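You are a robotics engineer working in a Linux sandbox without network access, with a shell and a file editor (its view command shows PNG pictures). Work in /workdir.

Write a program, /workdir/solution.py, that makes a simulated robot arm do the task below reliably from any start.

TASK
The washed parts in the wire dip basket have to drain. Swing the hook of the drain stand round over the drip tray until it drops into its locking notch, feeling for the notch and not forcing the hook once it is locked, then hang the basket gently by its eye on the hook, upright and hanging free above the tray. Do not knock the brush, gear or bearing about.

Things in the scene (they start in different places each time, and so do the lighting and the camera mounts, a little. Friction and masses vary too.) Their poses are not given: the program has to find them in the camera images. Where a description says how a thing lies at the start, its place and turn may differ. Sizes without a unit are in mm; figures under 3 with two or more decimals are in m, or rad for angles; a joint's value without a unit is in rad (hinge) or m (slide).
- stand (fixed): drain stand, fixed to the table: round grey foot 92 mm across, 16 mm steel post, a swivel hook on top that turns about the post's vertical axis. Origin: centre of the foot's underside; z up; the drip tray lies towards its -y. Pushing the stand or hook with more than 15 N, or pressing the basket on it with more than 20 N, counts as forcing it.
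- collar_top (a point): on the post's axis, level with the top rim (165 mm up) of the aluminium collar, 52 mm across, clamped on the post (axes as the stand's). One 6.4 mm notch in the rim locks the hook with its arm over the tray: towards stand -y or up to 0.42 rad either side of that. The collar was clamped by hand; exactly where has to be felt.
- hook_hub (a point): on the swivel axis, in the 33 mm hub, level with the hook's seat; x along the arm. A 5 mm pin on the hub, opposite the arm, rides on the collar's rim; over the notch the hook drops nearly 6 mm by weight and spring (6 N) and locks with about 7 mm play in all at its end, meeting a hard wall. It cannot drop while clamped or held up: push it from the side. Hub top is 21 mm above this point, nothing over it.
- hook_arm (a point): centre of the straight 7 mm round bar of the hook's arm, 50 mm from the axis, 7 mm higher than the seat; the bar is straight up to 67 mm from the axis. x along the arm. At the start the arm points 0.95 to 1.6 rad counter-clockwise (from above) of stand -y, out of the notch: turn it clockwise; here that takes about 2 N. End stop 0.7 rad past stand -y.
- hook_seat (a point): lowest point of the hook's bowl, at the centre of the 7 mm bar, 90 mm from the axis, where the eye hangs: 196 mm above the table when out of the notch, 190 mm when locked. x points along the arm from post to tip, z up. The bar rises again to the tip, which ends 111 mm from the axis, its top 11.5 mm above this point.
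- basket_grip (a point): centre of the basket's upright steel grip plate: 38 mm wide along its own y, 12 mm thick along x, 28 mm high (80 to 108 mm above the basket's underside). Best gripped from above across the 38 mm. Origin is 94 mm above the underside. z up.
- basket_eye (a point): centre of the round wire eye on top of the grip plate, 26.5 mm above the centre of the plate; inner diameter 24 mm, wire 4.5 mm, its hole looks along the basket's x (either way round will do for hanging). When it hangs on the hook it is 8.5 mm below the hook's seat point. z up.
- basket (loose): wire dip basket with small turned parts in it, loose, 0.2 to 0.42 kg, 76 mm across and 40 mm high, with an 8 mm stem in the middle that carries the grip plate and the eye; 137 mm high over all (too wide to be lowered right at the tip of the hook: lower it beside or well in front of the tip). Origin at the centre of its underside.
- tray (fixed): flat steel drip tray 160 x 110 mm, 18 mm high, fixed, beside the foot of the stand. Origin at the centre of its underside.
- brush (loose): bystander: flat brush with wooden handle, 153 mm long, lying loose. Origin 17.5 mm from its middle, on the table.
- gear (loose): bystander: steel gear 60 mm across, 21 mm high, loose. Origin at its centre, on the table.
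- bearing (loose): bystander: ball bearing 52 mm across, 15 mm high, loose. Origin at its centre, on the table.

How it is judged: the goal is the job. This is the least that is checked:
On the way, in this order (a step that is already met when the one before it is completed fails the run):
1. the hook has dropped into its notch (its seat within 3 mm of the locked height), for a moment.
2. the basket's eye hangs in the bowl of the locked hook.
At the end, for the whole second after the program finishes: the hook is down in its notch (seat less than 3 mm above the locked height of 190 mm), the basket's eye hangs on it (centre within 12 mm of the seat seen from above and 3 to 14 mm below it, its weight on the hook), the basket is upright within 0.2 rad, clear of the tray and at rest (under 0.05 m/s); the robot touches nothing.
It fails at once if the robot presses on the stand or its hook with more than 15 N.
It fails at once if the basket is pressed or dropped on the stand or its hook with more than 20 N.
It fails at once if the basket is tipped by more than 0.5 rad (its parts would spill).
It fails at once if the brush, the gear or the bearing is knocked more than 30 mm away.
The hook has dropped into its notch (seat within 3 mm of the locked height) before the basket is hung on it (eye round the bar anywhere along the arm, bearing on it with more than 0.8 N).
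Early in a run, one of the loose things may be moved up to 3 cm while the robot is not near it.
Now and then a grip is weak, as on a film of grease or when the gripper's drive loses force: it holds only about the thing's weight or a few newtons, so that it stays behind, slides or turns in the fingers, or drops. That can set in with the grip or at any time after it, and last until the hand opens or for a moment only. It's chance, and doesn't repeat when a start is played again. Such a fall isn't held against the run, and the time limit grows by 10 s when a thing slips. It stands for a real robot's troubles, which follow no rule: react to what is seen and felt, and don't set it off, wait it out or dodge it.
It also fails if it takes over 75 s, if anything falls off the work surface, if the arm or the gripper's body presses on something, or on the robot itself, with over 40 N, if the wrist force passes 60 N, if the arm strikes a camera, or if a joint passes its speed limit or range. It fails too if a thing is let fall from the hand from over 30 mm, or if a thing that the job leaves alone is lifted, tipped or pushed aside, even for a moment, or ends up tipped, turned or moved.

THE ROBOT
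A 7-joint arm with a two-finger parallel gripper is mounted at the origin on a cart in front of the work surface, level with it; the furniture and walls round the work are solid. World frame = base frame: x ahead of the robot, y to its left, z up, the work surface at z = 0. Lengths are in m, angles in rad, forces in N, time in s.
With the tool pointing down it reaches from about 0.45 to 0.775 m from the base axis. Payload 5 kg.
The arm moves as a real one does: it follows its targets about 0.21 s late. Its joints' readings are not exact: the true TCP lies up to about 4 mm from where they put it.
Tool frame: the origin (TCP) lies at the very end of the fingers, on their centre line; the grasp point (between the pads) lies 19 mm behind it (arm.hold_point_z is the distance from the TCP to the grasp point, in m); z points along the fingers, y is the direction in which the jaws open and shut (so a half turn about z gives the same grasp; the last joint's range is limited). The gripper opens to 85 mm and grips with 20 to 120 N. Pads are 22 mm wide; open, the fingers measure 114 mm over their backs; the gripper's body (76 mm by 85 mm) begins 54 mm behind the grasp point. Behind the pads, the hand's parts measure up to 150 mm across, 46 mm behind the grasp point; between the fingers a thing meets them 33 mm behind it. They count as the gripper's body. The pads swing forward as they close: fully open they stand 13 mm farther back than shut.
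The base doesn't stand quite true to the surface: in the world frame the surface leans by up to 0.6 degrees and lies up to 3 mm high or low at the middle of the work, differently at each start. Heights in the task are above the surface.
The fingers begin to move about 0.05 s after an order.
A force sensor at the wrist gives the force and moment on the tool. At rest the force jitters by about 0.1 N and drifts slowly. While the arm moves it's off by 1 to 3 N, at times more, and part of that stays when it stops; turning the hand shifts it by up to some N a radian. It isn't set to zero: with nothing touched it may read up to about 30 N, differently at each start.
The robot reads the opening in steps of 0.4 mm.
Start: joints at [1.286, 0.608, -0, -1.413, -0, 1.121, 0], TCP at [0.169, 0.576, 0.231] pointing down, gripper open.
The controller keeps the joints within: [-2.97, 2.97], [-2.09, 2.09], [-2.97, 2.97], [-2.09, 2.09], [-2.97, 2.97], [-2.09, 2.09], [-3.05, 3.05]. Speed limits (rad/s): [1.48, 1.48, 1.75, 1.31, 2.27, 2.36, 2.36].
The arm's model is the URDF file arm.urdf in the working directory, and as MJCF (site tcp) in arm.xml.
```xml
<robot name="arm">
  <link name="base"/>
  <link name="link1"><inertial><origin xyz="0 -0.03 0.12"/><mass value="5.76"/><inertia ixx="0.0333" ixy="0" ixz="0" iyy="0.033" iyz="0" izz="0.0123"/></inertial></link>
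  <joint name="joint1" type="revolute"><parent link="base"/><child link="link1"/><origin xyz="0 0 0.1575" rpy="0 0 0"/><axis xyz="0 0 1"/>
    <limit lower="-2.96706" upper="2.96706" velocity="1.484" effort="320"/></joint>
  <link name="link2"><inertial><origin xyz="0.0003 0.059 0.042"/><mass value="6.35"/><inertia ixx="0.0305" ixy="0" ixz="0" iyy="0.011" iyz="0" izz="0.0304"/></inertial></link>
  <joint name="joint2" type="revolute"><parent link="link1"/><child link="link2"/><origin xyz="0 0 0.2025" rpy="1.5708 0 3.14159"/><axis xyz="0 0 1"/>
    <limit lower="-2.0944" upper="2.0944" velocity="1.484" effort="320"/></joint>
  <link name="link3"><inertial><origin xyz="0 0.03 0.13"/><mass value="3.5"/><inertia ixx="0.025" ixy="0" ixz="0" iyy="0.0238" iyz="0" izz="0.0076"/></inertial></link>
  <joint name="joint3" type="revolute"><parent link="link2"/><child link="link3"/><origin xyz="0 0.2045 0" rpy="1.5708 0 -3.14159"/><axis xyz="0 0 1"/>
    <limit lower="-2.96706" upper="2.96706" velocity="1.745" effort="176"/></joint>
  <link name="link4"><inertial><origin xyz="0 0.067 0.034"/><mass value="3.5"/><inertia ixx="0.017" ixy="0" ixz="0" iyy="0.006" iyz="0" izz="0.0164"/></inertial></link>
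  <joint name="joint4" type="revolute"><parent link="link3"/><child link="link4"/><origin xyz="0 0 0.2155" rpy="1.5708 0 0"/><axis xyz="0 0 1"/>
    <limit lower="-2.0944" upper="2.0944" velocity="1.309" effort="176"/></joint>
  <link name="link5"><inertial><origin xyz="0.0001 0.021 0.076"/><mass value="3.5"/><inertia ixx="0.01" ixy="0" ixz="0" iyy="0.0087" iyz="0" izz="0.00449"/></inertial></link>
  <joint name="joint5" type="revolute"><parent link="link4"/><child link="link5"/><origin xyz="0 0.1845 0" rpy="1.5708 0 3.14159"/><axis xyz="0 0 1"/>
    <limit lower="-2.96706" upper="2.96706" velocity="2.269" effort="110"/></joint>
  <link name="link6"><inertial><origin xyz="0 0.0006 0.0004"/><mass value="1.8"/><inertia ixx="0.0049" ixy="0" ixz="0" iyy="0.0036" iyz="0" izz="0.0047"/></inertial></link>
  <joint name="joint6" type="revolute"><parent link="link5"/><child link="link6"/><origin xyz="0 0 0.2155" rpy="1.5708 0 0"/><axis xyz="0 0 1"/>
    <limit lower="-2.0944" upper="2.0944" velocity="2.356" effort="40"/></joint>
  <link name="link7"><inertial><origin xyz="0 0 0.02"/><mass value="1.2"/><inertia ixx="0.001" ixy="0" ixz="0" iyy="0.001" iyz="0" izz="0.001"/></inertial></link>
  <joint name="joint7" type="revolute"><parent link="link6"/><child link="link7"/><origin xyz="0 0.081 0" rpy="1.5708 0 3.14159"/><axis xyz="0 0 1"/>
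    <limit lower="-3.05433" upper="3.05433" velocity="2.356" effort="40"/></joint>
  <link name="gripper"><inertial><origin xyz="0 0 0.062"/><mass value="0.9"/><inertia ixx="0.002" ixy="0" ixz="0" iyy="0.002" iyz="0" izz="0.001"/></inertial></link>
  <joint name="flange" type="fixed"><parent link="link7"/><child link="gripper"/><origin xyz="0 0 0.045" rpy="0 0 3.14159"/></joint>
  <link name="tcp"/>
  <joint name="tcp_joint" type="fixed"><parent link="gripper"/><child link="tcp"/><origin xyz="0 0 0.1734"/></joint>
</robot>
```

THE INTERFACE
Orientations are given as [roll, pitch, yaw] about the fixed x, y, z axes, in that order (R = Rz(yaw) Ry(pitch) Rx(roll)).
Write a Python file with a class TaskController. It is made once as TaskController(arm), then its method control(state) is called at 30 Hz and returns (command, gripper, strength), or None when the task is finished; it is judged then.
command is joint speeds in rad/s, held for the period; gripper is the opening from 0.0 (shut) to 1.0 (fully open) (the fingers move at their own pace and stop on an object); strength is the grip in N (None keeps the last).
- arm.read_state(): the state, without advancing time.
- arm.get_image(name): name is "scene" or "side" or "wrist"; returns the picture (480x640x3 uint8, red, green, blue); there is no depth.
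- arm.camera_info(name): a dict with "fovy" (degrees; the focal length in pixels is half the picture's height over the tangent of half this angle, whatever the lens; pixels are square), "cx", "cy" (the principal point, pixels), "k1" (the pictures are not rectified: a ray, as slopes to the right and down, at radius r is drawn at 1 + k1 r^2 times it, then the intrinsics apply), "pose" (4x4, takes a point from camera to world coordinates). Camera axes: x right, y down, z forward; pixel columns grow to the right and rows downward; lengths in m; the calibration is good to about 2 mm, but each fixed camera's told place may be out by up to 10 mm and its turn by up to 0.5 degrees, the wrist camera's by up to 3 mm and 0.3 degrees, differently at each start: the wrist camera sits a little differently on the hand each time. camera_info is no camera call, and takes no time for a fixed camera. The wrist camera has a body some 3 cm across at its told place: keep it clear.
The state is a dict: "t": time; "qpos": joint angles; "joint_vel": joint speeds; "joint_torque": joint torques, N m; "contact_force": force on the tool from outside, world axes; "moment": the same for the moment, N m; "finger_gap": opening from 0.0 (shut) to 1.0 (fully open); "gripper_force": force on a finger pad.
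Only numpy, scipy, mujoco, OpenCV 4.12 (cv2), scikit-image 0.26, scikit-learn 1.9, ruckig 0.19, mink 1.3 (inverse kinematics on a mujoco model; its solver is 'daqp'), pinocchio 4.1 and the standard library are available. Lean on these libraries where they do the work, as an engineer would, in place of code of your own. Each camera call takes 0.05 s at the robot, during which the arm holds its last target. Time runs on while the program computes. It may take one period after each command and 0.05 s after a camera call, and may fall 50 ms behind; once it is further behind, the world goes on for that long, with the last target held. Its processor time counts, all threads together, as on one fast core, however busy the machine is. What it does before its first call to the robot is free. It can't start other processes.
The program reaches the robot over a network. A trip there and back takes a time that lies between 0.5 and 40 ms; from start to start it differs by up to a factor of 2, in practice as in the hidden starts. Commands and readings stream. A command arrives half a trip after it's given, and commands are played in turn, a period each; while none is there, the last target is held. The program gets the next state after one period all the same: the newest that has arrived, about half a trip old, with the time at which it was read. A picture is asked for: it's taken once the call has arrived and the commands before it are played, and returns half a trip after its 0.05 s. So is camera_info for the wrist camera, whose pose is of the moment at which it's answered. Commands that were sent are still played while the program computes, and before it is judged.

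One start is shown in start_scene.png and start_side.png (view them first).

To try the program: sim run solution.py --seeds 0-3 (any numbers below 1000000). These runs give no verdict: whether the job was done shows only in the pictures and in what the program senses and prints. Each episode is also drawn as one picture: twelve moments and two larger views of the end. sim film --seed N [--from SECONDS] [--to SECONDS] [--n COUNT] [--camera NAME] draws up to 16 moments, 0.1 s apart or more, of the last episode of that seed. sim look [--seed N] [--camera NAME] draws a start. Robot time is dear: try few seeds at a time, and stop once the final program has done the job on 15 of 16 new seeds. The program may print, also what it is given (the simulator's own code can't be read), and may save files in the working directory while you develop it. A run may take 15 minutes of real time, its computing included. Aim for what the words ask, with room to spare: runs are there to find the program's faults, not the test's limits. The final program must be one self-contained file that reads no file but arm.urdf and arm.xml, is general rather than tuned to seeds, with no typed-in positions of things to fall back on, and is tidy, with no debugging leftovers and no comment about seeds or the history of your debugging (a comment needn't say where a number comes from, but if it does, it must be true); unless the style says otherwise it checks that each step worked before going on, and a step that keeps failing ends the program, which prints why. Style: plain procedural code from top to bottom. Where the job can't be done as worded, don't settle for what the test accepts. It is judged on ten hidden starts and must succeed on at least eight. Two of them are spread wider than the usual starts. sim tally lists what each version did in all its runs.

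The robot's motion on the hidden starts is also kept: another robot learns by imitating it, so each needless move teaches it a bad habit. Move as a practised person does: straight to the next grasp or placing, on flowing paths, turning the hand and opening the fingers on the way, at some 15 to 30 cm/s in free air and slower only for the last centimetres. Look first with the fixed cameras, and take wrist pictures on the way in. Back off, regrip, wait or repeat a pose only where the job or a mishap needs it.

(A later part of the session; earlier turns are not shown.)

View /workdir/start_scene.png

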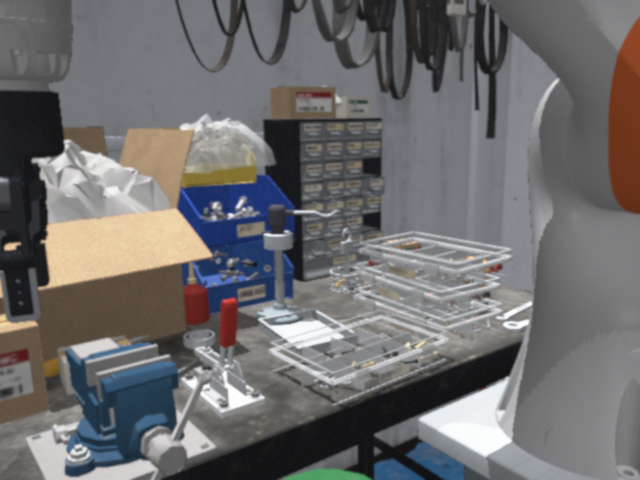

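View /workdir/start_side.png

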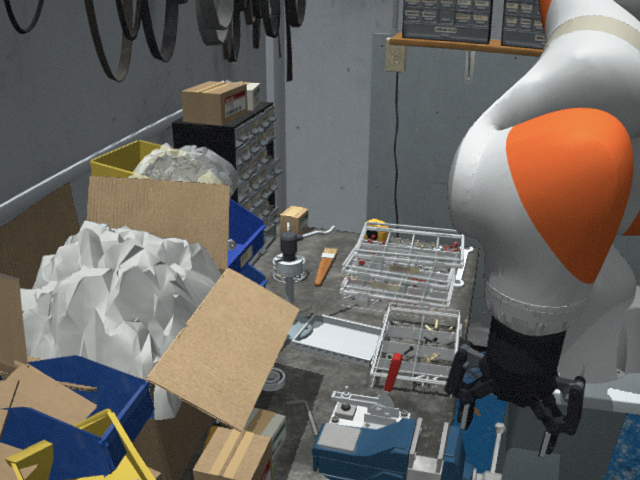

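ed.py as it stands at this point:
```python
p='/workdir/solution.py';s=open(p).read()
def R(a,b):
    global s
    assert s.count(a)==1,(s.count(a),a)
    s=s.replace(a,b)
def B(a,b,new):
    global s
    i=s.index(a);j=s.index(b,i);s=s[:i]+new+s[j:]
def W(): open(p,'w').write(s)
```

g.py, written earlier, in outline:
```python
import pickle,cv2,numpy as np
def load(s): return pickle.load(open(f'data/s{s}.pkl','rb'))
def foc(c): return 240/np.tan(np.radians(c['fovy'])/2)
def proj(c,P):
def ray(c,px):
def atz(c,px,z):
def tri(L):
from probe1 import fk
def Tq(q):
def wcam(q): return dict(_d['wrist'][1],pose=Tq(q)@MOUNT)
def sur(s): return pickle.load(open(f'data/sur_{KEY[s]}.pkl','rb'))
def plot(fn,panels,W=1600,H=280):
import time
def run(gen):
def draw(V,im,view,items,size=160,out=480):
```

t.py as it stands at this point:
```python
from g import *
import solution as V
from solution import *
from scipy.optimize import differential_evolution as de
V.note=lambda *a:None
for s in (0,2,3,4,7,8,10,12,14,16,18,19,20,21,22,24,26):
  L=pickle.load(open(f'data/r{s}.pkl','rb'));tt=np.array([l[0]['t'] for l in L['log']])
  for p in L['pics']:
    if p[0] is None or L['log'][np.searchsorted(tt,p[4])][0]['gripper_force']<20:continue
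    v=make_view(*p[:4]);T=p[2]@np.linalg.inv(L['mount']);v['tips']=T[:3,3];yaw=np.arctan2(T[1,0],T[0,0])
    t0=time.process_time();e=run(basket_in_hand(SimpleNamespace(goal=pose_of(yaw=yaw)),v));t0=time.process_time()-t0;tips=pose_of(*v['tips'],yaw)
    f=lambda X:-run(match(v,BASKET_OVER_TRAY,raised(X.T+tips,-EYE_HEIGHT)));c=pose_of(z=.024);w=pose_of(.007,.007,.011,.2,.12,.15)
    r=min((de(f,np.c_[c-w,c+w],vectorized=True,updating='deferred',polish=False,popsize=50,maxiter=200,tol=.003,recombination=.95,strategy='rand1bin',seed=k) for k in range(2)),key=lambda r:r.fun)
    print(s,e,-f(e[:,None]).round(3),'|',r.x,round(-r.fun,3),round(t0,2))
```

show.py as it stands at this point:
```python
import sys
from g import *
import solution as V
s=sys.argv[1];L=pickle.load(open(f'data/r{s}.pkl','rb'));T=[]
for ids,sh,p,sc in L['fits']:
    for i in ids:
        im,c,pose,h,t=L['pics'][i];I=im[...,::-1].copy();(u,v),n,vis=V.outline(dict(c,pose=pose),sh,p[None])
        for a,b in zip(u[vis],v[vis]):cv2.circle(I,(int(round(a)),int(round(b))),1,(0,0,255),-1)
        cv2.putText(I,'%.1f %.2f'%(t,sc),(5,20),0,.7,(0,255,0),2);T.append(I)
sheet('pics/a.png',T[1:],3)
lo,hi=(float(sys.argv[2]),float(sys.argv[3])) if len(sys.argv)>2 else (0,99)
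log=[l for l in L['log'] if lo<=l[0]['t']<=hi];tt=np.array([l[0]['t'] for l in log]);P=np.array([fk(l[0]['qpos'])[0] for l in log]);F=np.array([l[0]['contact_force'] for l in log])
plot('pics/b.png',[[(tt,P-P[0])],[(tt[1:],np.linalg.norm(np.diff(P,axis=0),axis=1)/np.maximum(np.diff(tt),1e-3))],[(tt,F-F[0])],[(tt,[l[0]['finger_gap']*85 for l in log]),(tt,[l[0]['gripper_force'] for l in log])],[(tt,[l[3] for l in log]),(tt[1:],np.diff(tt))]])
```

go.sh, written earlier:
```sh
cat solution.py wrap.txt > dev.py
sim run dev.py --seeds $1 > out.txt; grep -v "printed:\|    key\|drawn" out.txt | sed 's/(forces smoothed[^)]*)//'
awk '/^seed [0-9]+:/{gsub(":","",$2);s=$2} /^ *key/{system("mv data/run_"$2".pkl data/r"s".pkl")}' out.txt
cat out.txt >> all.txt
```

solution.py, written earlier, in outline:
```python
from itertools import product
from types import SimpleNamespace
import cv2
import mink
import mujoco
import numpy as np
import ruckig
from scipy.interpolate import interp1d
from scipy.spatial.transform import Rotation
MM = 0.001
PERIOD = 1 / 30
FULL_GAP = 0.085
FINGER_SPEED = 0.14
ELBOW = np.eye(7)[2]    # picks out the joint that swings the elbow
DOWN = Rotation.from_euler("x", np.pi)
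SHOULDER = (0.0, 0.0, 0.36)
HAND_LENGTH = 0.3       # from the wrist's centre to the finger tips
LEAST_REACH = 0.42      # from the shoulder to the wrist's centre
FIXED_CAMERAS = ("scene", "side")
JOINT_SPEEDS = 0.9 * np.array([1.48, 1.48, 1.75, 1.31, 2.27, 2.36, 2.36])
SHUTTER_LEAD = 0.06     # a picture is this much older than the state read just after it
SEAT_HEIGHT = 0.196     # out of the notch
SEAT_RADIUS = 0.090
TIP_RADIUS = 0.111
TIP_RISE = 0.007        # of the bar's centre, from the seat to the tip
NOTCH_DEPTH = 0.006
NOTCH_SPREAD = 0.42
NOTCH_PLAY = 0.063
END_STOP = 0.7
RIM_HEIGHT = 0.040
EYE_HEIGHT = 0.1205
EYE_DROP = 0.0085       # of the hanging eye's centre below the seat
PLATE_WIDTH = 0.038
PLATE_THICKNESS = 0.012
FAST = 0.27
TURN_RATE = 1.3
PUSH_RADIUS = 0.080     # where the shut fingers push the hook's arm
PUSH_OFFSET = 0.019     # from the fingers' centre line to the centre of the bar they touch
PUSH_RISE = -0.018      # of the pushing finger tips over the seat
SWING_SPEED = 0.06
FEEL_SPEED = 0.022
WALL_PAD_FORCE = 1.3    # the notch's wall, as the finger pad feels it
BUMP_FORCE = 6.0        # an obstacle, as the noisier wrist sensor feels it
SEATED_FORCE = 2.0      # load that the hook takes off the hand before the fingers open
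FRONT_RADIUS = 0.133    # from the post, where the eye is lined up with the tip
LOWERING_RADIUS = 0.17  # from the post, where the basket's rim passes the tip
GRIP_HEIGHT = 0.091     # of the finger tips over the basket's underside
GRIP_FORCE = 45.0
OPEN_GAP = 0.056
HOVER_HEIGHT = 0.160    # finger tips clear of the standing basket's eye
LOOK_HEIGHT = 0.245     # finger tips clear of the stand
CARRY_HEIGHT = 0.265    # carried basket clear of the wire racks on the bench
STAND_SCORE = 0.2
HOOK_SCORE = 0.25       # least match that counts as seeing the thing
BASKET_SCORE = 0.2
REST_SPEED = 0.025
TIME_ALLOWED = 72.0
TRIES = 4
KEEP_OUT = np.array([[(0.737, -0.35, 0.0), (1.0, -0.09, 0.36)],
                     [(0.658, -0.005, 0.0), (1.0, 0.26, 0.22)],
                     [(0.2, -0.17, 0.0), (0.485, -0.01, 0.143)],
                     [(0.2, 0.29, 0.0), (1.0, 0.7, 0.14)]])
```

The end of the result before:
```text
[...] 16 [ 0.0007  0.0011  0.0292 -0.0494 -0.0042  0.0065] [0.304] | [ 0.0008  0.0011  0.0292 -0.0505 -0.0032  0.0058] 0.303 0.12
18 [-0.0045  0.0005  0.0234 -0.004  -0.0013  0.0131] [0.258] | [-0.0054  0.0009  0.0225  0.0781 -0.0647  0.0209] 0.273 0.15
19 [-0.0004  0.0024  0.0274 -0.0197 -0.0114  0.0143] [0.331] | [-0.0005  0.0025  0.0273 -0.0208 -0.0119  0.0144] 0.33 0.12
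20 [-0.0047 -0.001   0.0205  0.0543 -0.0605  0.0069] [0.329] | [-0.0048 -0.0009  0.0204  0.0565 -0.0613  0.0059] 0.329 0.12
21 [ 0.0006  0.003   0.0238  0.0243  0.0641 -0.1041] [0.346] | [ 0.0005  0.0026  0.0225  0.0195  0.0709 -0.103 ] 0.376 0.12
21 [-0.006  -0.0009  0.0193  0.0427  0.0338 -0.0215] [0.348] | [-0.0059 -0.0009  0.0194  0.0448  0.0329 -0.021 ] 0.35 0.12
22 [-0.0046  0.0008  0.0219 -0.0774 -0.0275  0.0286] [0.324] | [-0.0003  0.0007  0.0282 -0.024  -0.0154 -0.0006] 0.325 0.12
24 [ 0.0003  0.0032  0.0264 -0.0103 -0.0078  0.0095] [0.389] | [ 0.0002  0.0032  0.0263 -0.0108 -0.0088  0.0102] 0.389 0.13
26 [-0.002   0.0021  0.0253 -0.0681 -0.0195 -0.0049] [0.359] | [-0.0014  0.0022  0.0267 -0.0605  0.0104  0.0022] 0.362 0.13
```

```bash
cd /workdir; python3 - <<'E'
from ed import *
B("def basket_in_hand","def thread_eye",'''def eye_in_hand(robot, view):
    """Place of the held basket's eye, from the finger tips.

    The plate may have slid down or turned, but it passes through the middle of the pads:
    that settles how far from the camera it is.
    """
    forward = heading(robot.goal[3])
    sideways = np.outer(steps(0.008, 0.0005), pose_of(-forward[1], forward[0]))
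    poses = grid(pose_of(*view["tips"], robot.goal[3]) + sideways,
                 z=np.arange(0.004, 0.038, 0.0005), yaw=steps(0.12, 0.06))
    upright = yield from best_of(view, HANDLE, raised(poses, -EYE_HEIGHT), "blurred")
    eye = raised(upright, EYE_HEIGHT)
    poses = raised(grid(eye, pitch=steps(0.33, 0.015), roll=steps(0.15, 0.015)), -EYE_HEIGHT)
    pitch = (yield from best_of(view, BASKET_OVER_TRAY, poses))[4]
    if abs(pitch) > 0.25:
        raise Mishap("the basket has turned in the fingers")
    place, sight = eye[:3] - view["tips"], eye[:3] - view["pose"][:3, 3]
    note("held", place, pitch)
    return place + sight * pitch * (place[2] - 0.01) / (sight[:2] @ forward)


''')
R("yield from basket_in_hand(robot, view)","yield from eye_in_hand(robot, view)")
R("pose_of(*-eye[:3], 0.0","pose_of(*-eye, 0.0")
W()
E
cat > t.py <<'E'
from g import *
import solution as V
from solution import *
V.note=lambda *a:print(s,*a)
for s in (0,2,3,4,5,7,8,9,10,11,12,13,14,15,16,18,19,20,21,22,24,26):
  L=pickle.load(open(f'data/r{s}.pkl','rb'));tt=np.array([l[0]['t'] for l in L['log']])
  for p in L['pics']:
    if p[0] is None or L['log'][np.searchsorted(tt,p[4])][0]['gripper_force']<20:continue
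    v=make_view(*p[:4]);T=p[2]@np.linalg.inv(L['mount']);v['tips']=T[:3,3];yaw=np.arctan2(T[1,0],T[0,0])
    run(eye_in_hand(SimpleNamespace(goal=pose_of(yaw=yaw)),v))
E
cat > chk.py <<'E'
import sys
from g import *
from solution import *
for s in sys.argv[1:]:
    L=pickle.load(open(f'data/r{s}.pkl','rb'));h=[x for x in L['fits'] if x[0]==[4]][0][2];log=L['log']
    X=np.array([[*fk(l[0]['qpos'])[0],*(Rotation.from_matrix(fk(l[0]['qpos'])[1])*DOWN).as_euler('ZYX')] for l in log]);g=np.array([l[0]['gripper_force'] for l in log]);F=np.array([l[0]['contact_force'] for l in log]);t=np.array([l[0]['t'] for l in log]);Q=np.array([l[0]['qpos'] for l in log])
    m=(g>20)&(X[:,2]>h[2]+.045);bar=h[:2]+np.outer(np.linspace(.03,.108,20),heading(h[3]+.03))
    d=np.linalg.norm(X[m,None,:2]-bar,axis=2).min()-.0415;it=intrusion(SimpleNamespace(mount=L['mount']),X,KEEP_OUT)*(t>6.5)
    print(s,'bar %.3f post %.3f'%(d,apart(X[m],h).min()-.055),'carryF %.1f'%np.linalg.norm(F[m]-np.median(F[m],0),axis=1).max(),'intr %.4f @%.1f'%(it.max(),t[it.argmax()]),'q4 %.2f q7 %.2f'%(np.abs(Q[:,3]).max(),np.abs(Q[:,6]).max()))
E
export OMP_NUM_THREADS=1 OPENBLAS_NUM_THREADS=1; python3 t.py; for s in 21 23 25; do bash go.sh $s | grep -v "first\|1 run\|  rim\|lock "; done; python3 chk.py 21 23 25
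```

```text
0 held [-0.0001 -0.0005  0.0285] 2.7755575615628914e-16
0 held [-0.0002 -0.001   0.027 ] 2.7755575615628914e-16
2 held [0.     0.     0.0285] 2.7755575615628914e-16
3 held [-0.0004  0.002   0.0285] 0.015000000000000291
4 held [ 0.     -0.0005  0.0275] 2.7755575615628914e-16
5 held [-0.0003 -0.0004  0.0275] 2.7755575615628914e-16
7 held [-0.0001  0.002   0.027 ] 2.7755575615628914e-16
8 held [0.0009 0.0029 0.025 ] 2.7755575615628914e-16
9 held [-0.0003 -0.0009  0.028 ] 0.015000000000000291
10 held [0.0007 0.0029 0.0295] 2.7755575615628914e-16
11 held [ 0.0001 -0.0005  0.0285] 0.015000000000000291
12 held [-0.0002  0.0015  0.023 ] -0.014999999999999736
13 held [ 0.0002 -0.001   0.029 ] 2.7755575615628914e-16
14 held [-0.0002  0.003   0.0285] 2.7755575615628914e-16
15 held [0.0009 0.0034 0.027 ] 2.7755575615628914e-16
16 held [0.0005 0.0009 0.0285] 2.7755575615628914e-16
18 held [-0.0002 -0.001   0.031 ] -0.014999999999999736
19 held [0.0009 0.0023 0.0285] 2.7755575615628914e-16
20 held [-0.0001  0.001   0.0265] -0.014999999999999736
21 held [-0.0004  0.002   0.023 ] 0.06000000000000033
21 held [-0.0004  0.0025  0.027 ] 0.030000000000000304
22 held [-0.0002 -0.0005  0.0295] -0.014999999999999736
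24 held [-0.0005  0.003   0.0255] -0.014999999999999736
26 held [-0.0002  0.0025  0.0275] 2.7755575615628914e-16
seed 21: ran (22.13 s)
  peaks : {'wrist_N': 10.56, 'joint_speed': 0.6}
    8.26 find [0.662, -0.088, 0.0, 0.9, 0.0, 0.0] 0.3162
    8.47   search 0.5084 [0.6807, -0.1178, 0.002, 0.7975, 0.0, 0.0]
    8.47 choose 0.038 [0.7975, 0.0, -0.04] 0.0006
    8.47 hover 0.0 [0.0, 0.0, 0.0, 0.0, 0.0, 0.0, 0.0, 0.0]
    9.55   search 0.4201 [0.6796, -0.1161, 0.006, 0.8165, 0.0, 0.0]
    15.27 held [-0.0001, 0.0005, 0.0255] 0.0
    17.90 seated -0.009
    20.24 hung [0.0012, 0.0002, 0.0013, -0.0082, 0.0108, -0.0121] 0.4496 0.4703
    20.80 rest 4 [0.0054, 0.0032, 0.0064]
    Done: the hook is locked and the basket hangs on it.
seed 23: ran (30.02 s)
  peaks : {'wrist_N': 12.93, 'joint_speed': 0.84}
    10.12 find [0.71, -0.199, 0.0, 2.1, 0.0, 0.0] 0.2477
    10.34   search 0.4815 [0.7005, -0.2024, 0.0054, -1.0729, 0.0, 0.0]
    10.34 draw out [-0.02, 0.0, 0.0, 0.0, 0.0, 0.0]
    10.34 choose 0.012 [0.4979, -0.48, 0.0] 0.0
    10.34 hover 0.0 [0.0, 0.0, 0.0, 0.0, 0.0, 0.0, 0.0, 0.0]
    11.29   search 0.5347 [0.6995, -0.2014, 0.0076, -1.1061, 0.0, 0.0]
    15.62 choose 0.038 [2.0355, 0.0, -0.16] 0.0
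    15.62 hover 0.0 [0.0, 0.0, 0.0, 0.0, 0.0, 0.0, 0.0, 0.0]
    17.33   search 0.4669 [0.6813, -0.201, 0.0082, -1.1994, 0.0, 0.0]
    23.18 held [0.0, 0.0025, 0.029] 0.0
    25.82 seated -0.009
    28.13 hung [-0.0036, 0.0001, -0.01, 0.1379, -0.0323, -0.0262] 0.3483 0.3386
    28.69 rest 4 [0.0211, 0.0, 0.0092]
    Done: the hook is locked and the basket hangs on it.
seed 25: ran (34.44 s)
  peaks : {'wrist_N': 9.84, 'joint_speed': 0.79}
    12.38 find [0.683, -0.151, 0.0, 1.2, 0.0, 0.0] 0.2225
    12.63   search 0.4488 [0.6978, -0.143, 0.0032, 1.2439, 0.0, 0.0]
    12.63 draw out [-0.02, 0.0, 0.0, 0.0, 0.0, 0.0]
    12.63 choose 0.012 [-0.3269, -0.54, 0.0] 0.0
    12.63 hover 0.0 [0.0, 0.0, 0.0, 0.0, 0.0, 0.0, 0.0, 0.0]
    13.58   search 0.5648 [0.6983, -0.144, 0.0019, 1.1857, 0.0, 0.0]
    18.02 choose 0.038 [-1.9559, 0.0, 0.16] 0.0
    18.02 hover 0.0 [0.0, 0.0, 0.0, 0.0, 0.0, 0.0, 0.0, 0.0]
    19.73   search 0.4587 [0.6832, -0.1438, 0.0041, 1.226, 0.0, 0.0]
    26.48 held [0.001, 0.0023, 0.0225] 0.0
    28.91 seated -0.0067
    31.23 hung [0.0009, -0.0016, 0.0033, 0.0249, 0.0013, 0.0362] 0.4161 0.4916
    33.12 rest 13 [0.0242, 0.0228, 0.0227]
    Done: the hook is locked and the basket hangs on it.
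21 bar 0.021 post 0.097 carryF 2.4 intr 0.0003 @11.3 q4 1.90 q7 1.18
23 bar 0.020 post 0.105 carryF 4.4 intr 0.0025 @19.0 q4 1.86 q7 2.44
25 bar 0.020 post 0.048 carryF 7.3 intr 0.0046 @22.4 q4 2.06 q7 1.79
```

```bash
cd /workdir; sed -i 's/im,c,pose,h,t=L\[.pics.\]\[i\];I=/im,c,pose,h,t=L["pics"][i];I=/' show.py; python3 show.py 25 10.5 27; cp $(ls -t pics/film_*_25.png | head -1) pics/c.png
```

View /workdir/pics/b.png

View /workdir/pics/c.png

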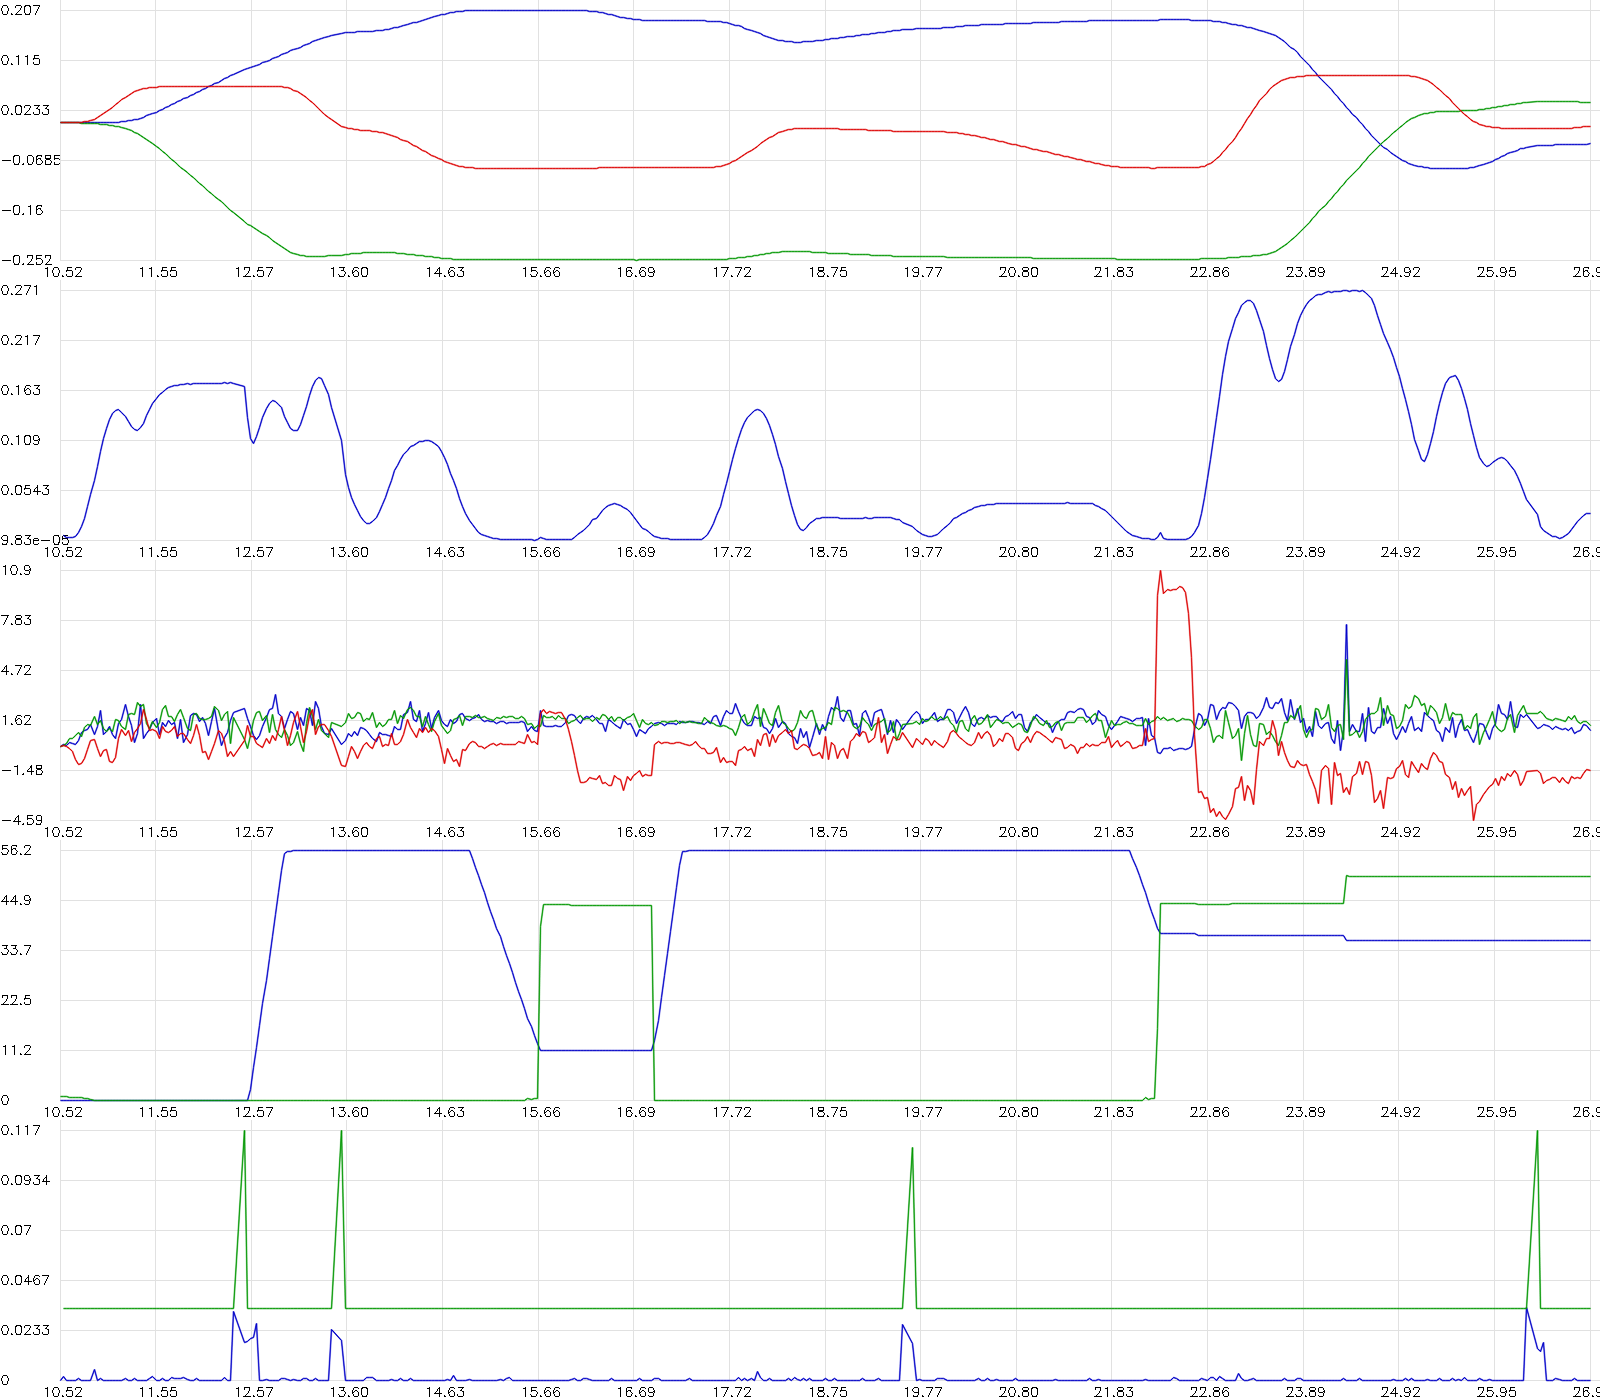

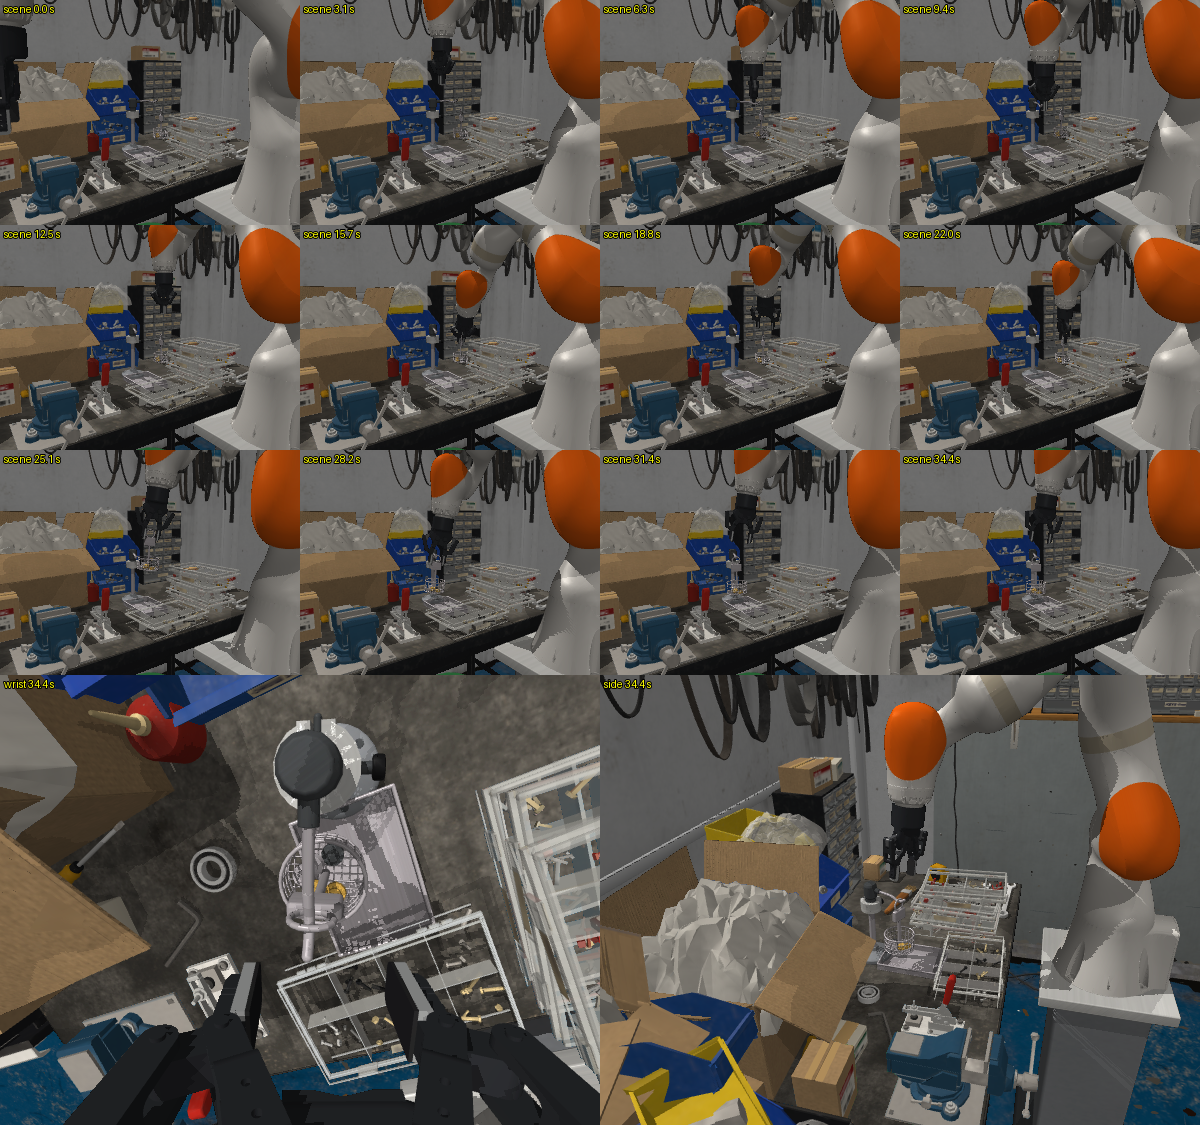

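```bash
cd /workdir; python3 - <<'E'
from ed import *
R('''    """Place of the held basket's eye, from the finger tips.
''','''    """Place of the held basket's eye from the finger tips, and the basket's pitch and roll.
''')
B("    pitch = (yield from best_of(view, BASKET_OVER","\n\ndef thread_eye",'''    tilt = (yield from best_of(view, BASKET_OVER_TRAY, poses))[4:]
    if abs(tilt[0]) > 0.25:
        raise Mishap("the basket has turned in the fingers")
    place, sight = eye[:3] - view["tips"], eye[:3] - view["pose"][:3, 3]
    note("held", place, tilt)
    return place + sight * tilt[0] * (place[2] - 0.01) / (sight[:2] @ forward), tilt
''')
R("roll=steps(0.15, 0.015)","roll=steps(0.21, 0.015)")
R("    eye = yield from eye_in_hand(robot, view)\n",'''    eye, tilt = yield from eye_in_hand(robot, view)
    # The hand takes out the basket's tilt, which moves the eye a little.
    tilted, upright = (turn_of(pose_of(*robot.goal[:4], *turn)) for turn in (tilt, (0, 0)))
    eye = (upright * tilted.inv()).apply(eye)
''')
R("pose_of(*-eye, 0.0, *robot.goal[4:])","pose_of(*-eye, 0.0, *hand_pose(robot)[4:] - tilt)")
R("(length + 0.004)","(length + 0.007)")
W()
E
bash go.sh 27-34 | grep -v "first\|  rim\|hover 0.0 \|search"; python3 chk.py 27 28 29 30 31 32 33 34
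```

```text
seed 27: ran (27.01 s)
  peaks : {'wrist_N': 7.13, 'joint_speed': 0.59}
    9.22 lock [0.5931, 0.1419, 0.1935, 2.829, 0.0, 0.0] drop 0.0058 felt 0.0137 rel -0.2214
    11.09 find [0.644, -0.157, 0.0, 0.3, 0.0, 0.0] 0.2446
    11.33 choose 0.038 [-2.939, 0.0, 0.0] 0.0
    20.20 held [-0.0003, -0.001, 0.0305] [0.015, -0.0]
    22.80 seated -0.0087
    25.14 hung [0.0005, -0.0003, 0.0002, -0.0022, 0.0005, 0.0029] 0.4039 0.441
    25.68 rest 4 [0.0032, 0.0034, 0.0]
    Done: the hook is locked and the basket hangs on it.
seed 28: ran (27.52 s)
  peaks : {'wrist_N': 9.03, 'joint_speed': 0.54}
    8.15 lock [0.6009, 0.1743, 0.1927, 2.8992, 0.0, 0.0] drop 0.0063 felt 0.0362 rel -0.0331
    10.08 find [0.677, -0.136, 0.0, 3.0, 0.0, 0.0] 0.3135
    10.32 choose 0.038 [-3.2135, 0.0, 0.0] 0.0
    10.32 hover 0.04 [0.0073, 0.0057, 0.0044, 0.0031, 0.0017, 0.0004, 0.0, 0.0]
    19.86 held [0.0005, 0.0024, 0.0305] [-0.015, -0.0]
    22.56 seated -0.0099
    24.91 hung [0.0013, -0.0012, 0.0021, 0.0566, 0.0002, -0.0077] 0.3962 0.4138
    26.20 rest 9 [0.0227, 0.0145, 0.0032]
    Done: the hook is locked and the basket hangs on it.
seed 29: ran (26.86 s)
  peaks : {'wrist_N': 10.5, 'joint_speed': 0.53}
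    10.55 lock [0.5714, 0.1398, 0.1921, 2.5773, 0.0, 0.0] drop 0.0045 felt -0.0323 rel -0.4868
    12.62 find [0.584, -0.199, 0.0, 2.7, 0.0, 0.0] 0.4124
    12.82 choose 0.038 [-1.3122, 0.0, 0.0] 0.0
    19.99 held [-0.0005, -0.0009, 0.029] [-0.03, 0.06]
    22.62 seated -0.0091
    24.98 hung [0.0012, 0.0005, 0.0013, 0.0408, 0.0031, -0.0277] 0.3425 0.3625
    25.53 rest 4 [0.0051, 0.0135, 0.0198]
    Done: the hook is locked and the basket hangs on it.
seed 30: ran (24.46 s)
  peaks : {'wrist_N': 10.83, 'joint_speed': 0.55}
    8.93 lock [0.576, 0.1306, 0.188, 3.0204, 0.0, 0.0] drop 0.0059 felt -0.002 rel -0.1506
    10.39 find [0.593, -0.115, 0.0, 1.8, 0.0, 0.0] 0.4115
    10.60 choose 0.038 [-1.4617, 0.0, 0.0] 0.0
    17.88 held [-0.0, -0.0005, 0.03] [0.015, 0.03]
    20.22 seated -0.0056
    22.59 hung [-0.002, 0.0009, -0.0037, -0.0135, -0.0154, 0.0191] 0.4287 0.3705
    23.13 rest 4 [0.0034, 0.0111, 0.0]
    Done: the hook is locked and the basket hangs on it.
seed 31: ran (22.04 s)
  peaks : {'wrist_N': 8.72, 'joint_speed': 0.71}
    7.38 lock [0.6031, 0.0736, 0.1928, 3.4541, 0.0, 0.0] drop 0.0058 felt 0.0353 rel 0.3551
    8.48 find [0.698, -0.091, 0.0, 0.6, 0.0, 0.0] 0.3144
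    8.69 choose 0.038 [0.5223, 0.0, 0.0] 0.0011
    15.15 held [0.0003, -0.0009, 0.0265] [-0.015, -0.015]
    17.82 seated -0.0095
    20.17 hung [0.0002, -0.0016, -0.0011, 0.043, -0.0077, 0.0069] 0.4049 0.5162
    20.72 rest 4 [0.0, 0.0, 0.0109]
    Done: the hook is locked and the basket hangs on it.
seed 32: ran (28.15 s)
  peaks : {'wrist_N': 7.51, 'joint_speed': 0.75}
    7.49 lock [0.5757, 0.1438, 0.1936, 3.2671, 0.0, 0.0] drop 0.0048 felt 0.0147 rel 0.1773
    9.66 find [0.626, -0.247, 0.0, 3.0, 0.0, 0.0] 0.2961
    9.87 choose 0.038 [2.4161, 0.0, 0.0] 0.0
    17.72 held [-0.0003, 0.002, 0.03] [-0.015, -0.0]
    20.35 seated -0.0091
    22.69 hung [0.0006, -0.0001, 0.0002, -0.0141, 0.0243, -0.0086] 0.3707 0.3232
    26.82 rest 29 [0.0043, 0.0043, 0.0034]
    Done: the hook is locked and the basket hangs on it.
seed 33: ran (26.61 s)
  peaks : {'wrist_N': 7.4, 'joint_speed': 0.73}
    9.28 lock [0.5905, 0.1426, 0.1885, 2.7162, 0.0, 0.0] drop 0.0057 felt 0.0489 rel -0.3093
    11.85 find [0.632, -0.271, 0.0, 0.3, 0.0, 0.0] 0.2425
    12.11 choose 0.038 [1.1639, 0.0, 0.0] 0.0
    19.64 held [0.0004, 0.0009, 0.028] [0.0, -0.0]
    22.31 seated -0.0093
    24.70 hung [-0.0018, -0.0004, -0.0034, 0.0, -0.0059, 0.0142] 0.4607 0.4428
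    25.27 rest 4 [0.0064, 0.0072, 0.0064]
    Done: the hook is locked and the basket hangs on it.
seed 34: ran (25.12 s)
  peaks : {'wrist_N': 11.87, 'joint_speed': 0.43}
    9.05 lock [0.5695, 0.1727, 0.1883, 3.1394, 0.0, 0.0] drop 0.0063 felt -0.0175 rel -0.0416
    10.45 find [0.575, -0.085, 0.0, 0.3, 0.0, 0.0] 0.4148
    10.67 choose 0.038 [0.3494, 0.0, 0.0] 0.0
    17.13 held [-0.0001, 0.002, 0.027] [-0.045, -0.0]
    19.83 seated -0.0099
    22.22 hung [0.0009, -0.0003, 0.0003, -0.0001, 0.0423, -0.0046] 0.405 0.3671
    23.80 rest 11 [0.0213, 0.0249, 0.0]
    Done: the hook is locked and the basket hangs on it.
8 run
27 bar 0.021 post 0.085 carryF 3.5 intr 0.0000 @0.0 q4 1.88 q7 2.64
28 bar 0.020 post 0.084 carryF 2.8 intr 0.0017 @11.2 q4 1.83 q7 2.90
29 bar 0.031 post 0.076 carryF 3.5 intr 0.0000 @0.0 q4 1.94 q7 1.67
30 bar 0.020 post 0.086 carryF 4.4 intr 0.0000 @0.0 q4 1.98 q7 1.47
31 bar 0.018 post 0.079 carryF 3.5 intr 0.0020 @11.1 q4 1.96 q7 1.72
32 bar 0.020 post 0.115 carryF 3.7 intr 0.0000 @0.0 q4 1.99 q7 2.73
33 bar 0.019 post 0.082 carryF 3.1 intr 0.0000 @0.0 q4 1.88 q7 1.52
34 bar 0.020 post 0.113 carryF 3.2 intr 0.0000 @0.0 q4 1.97 q7 1.83
```

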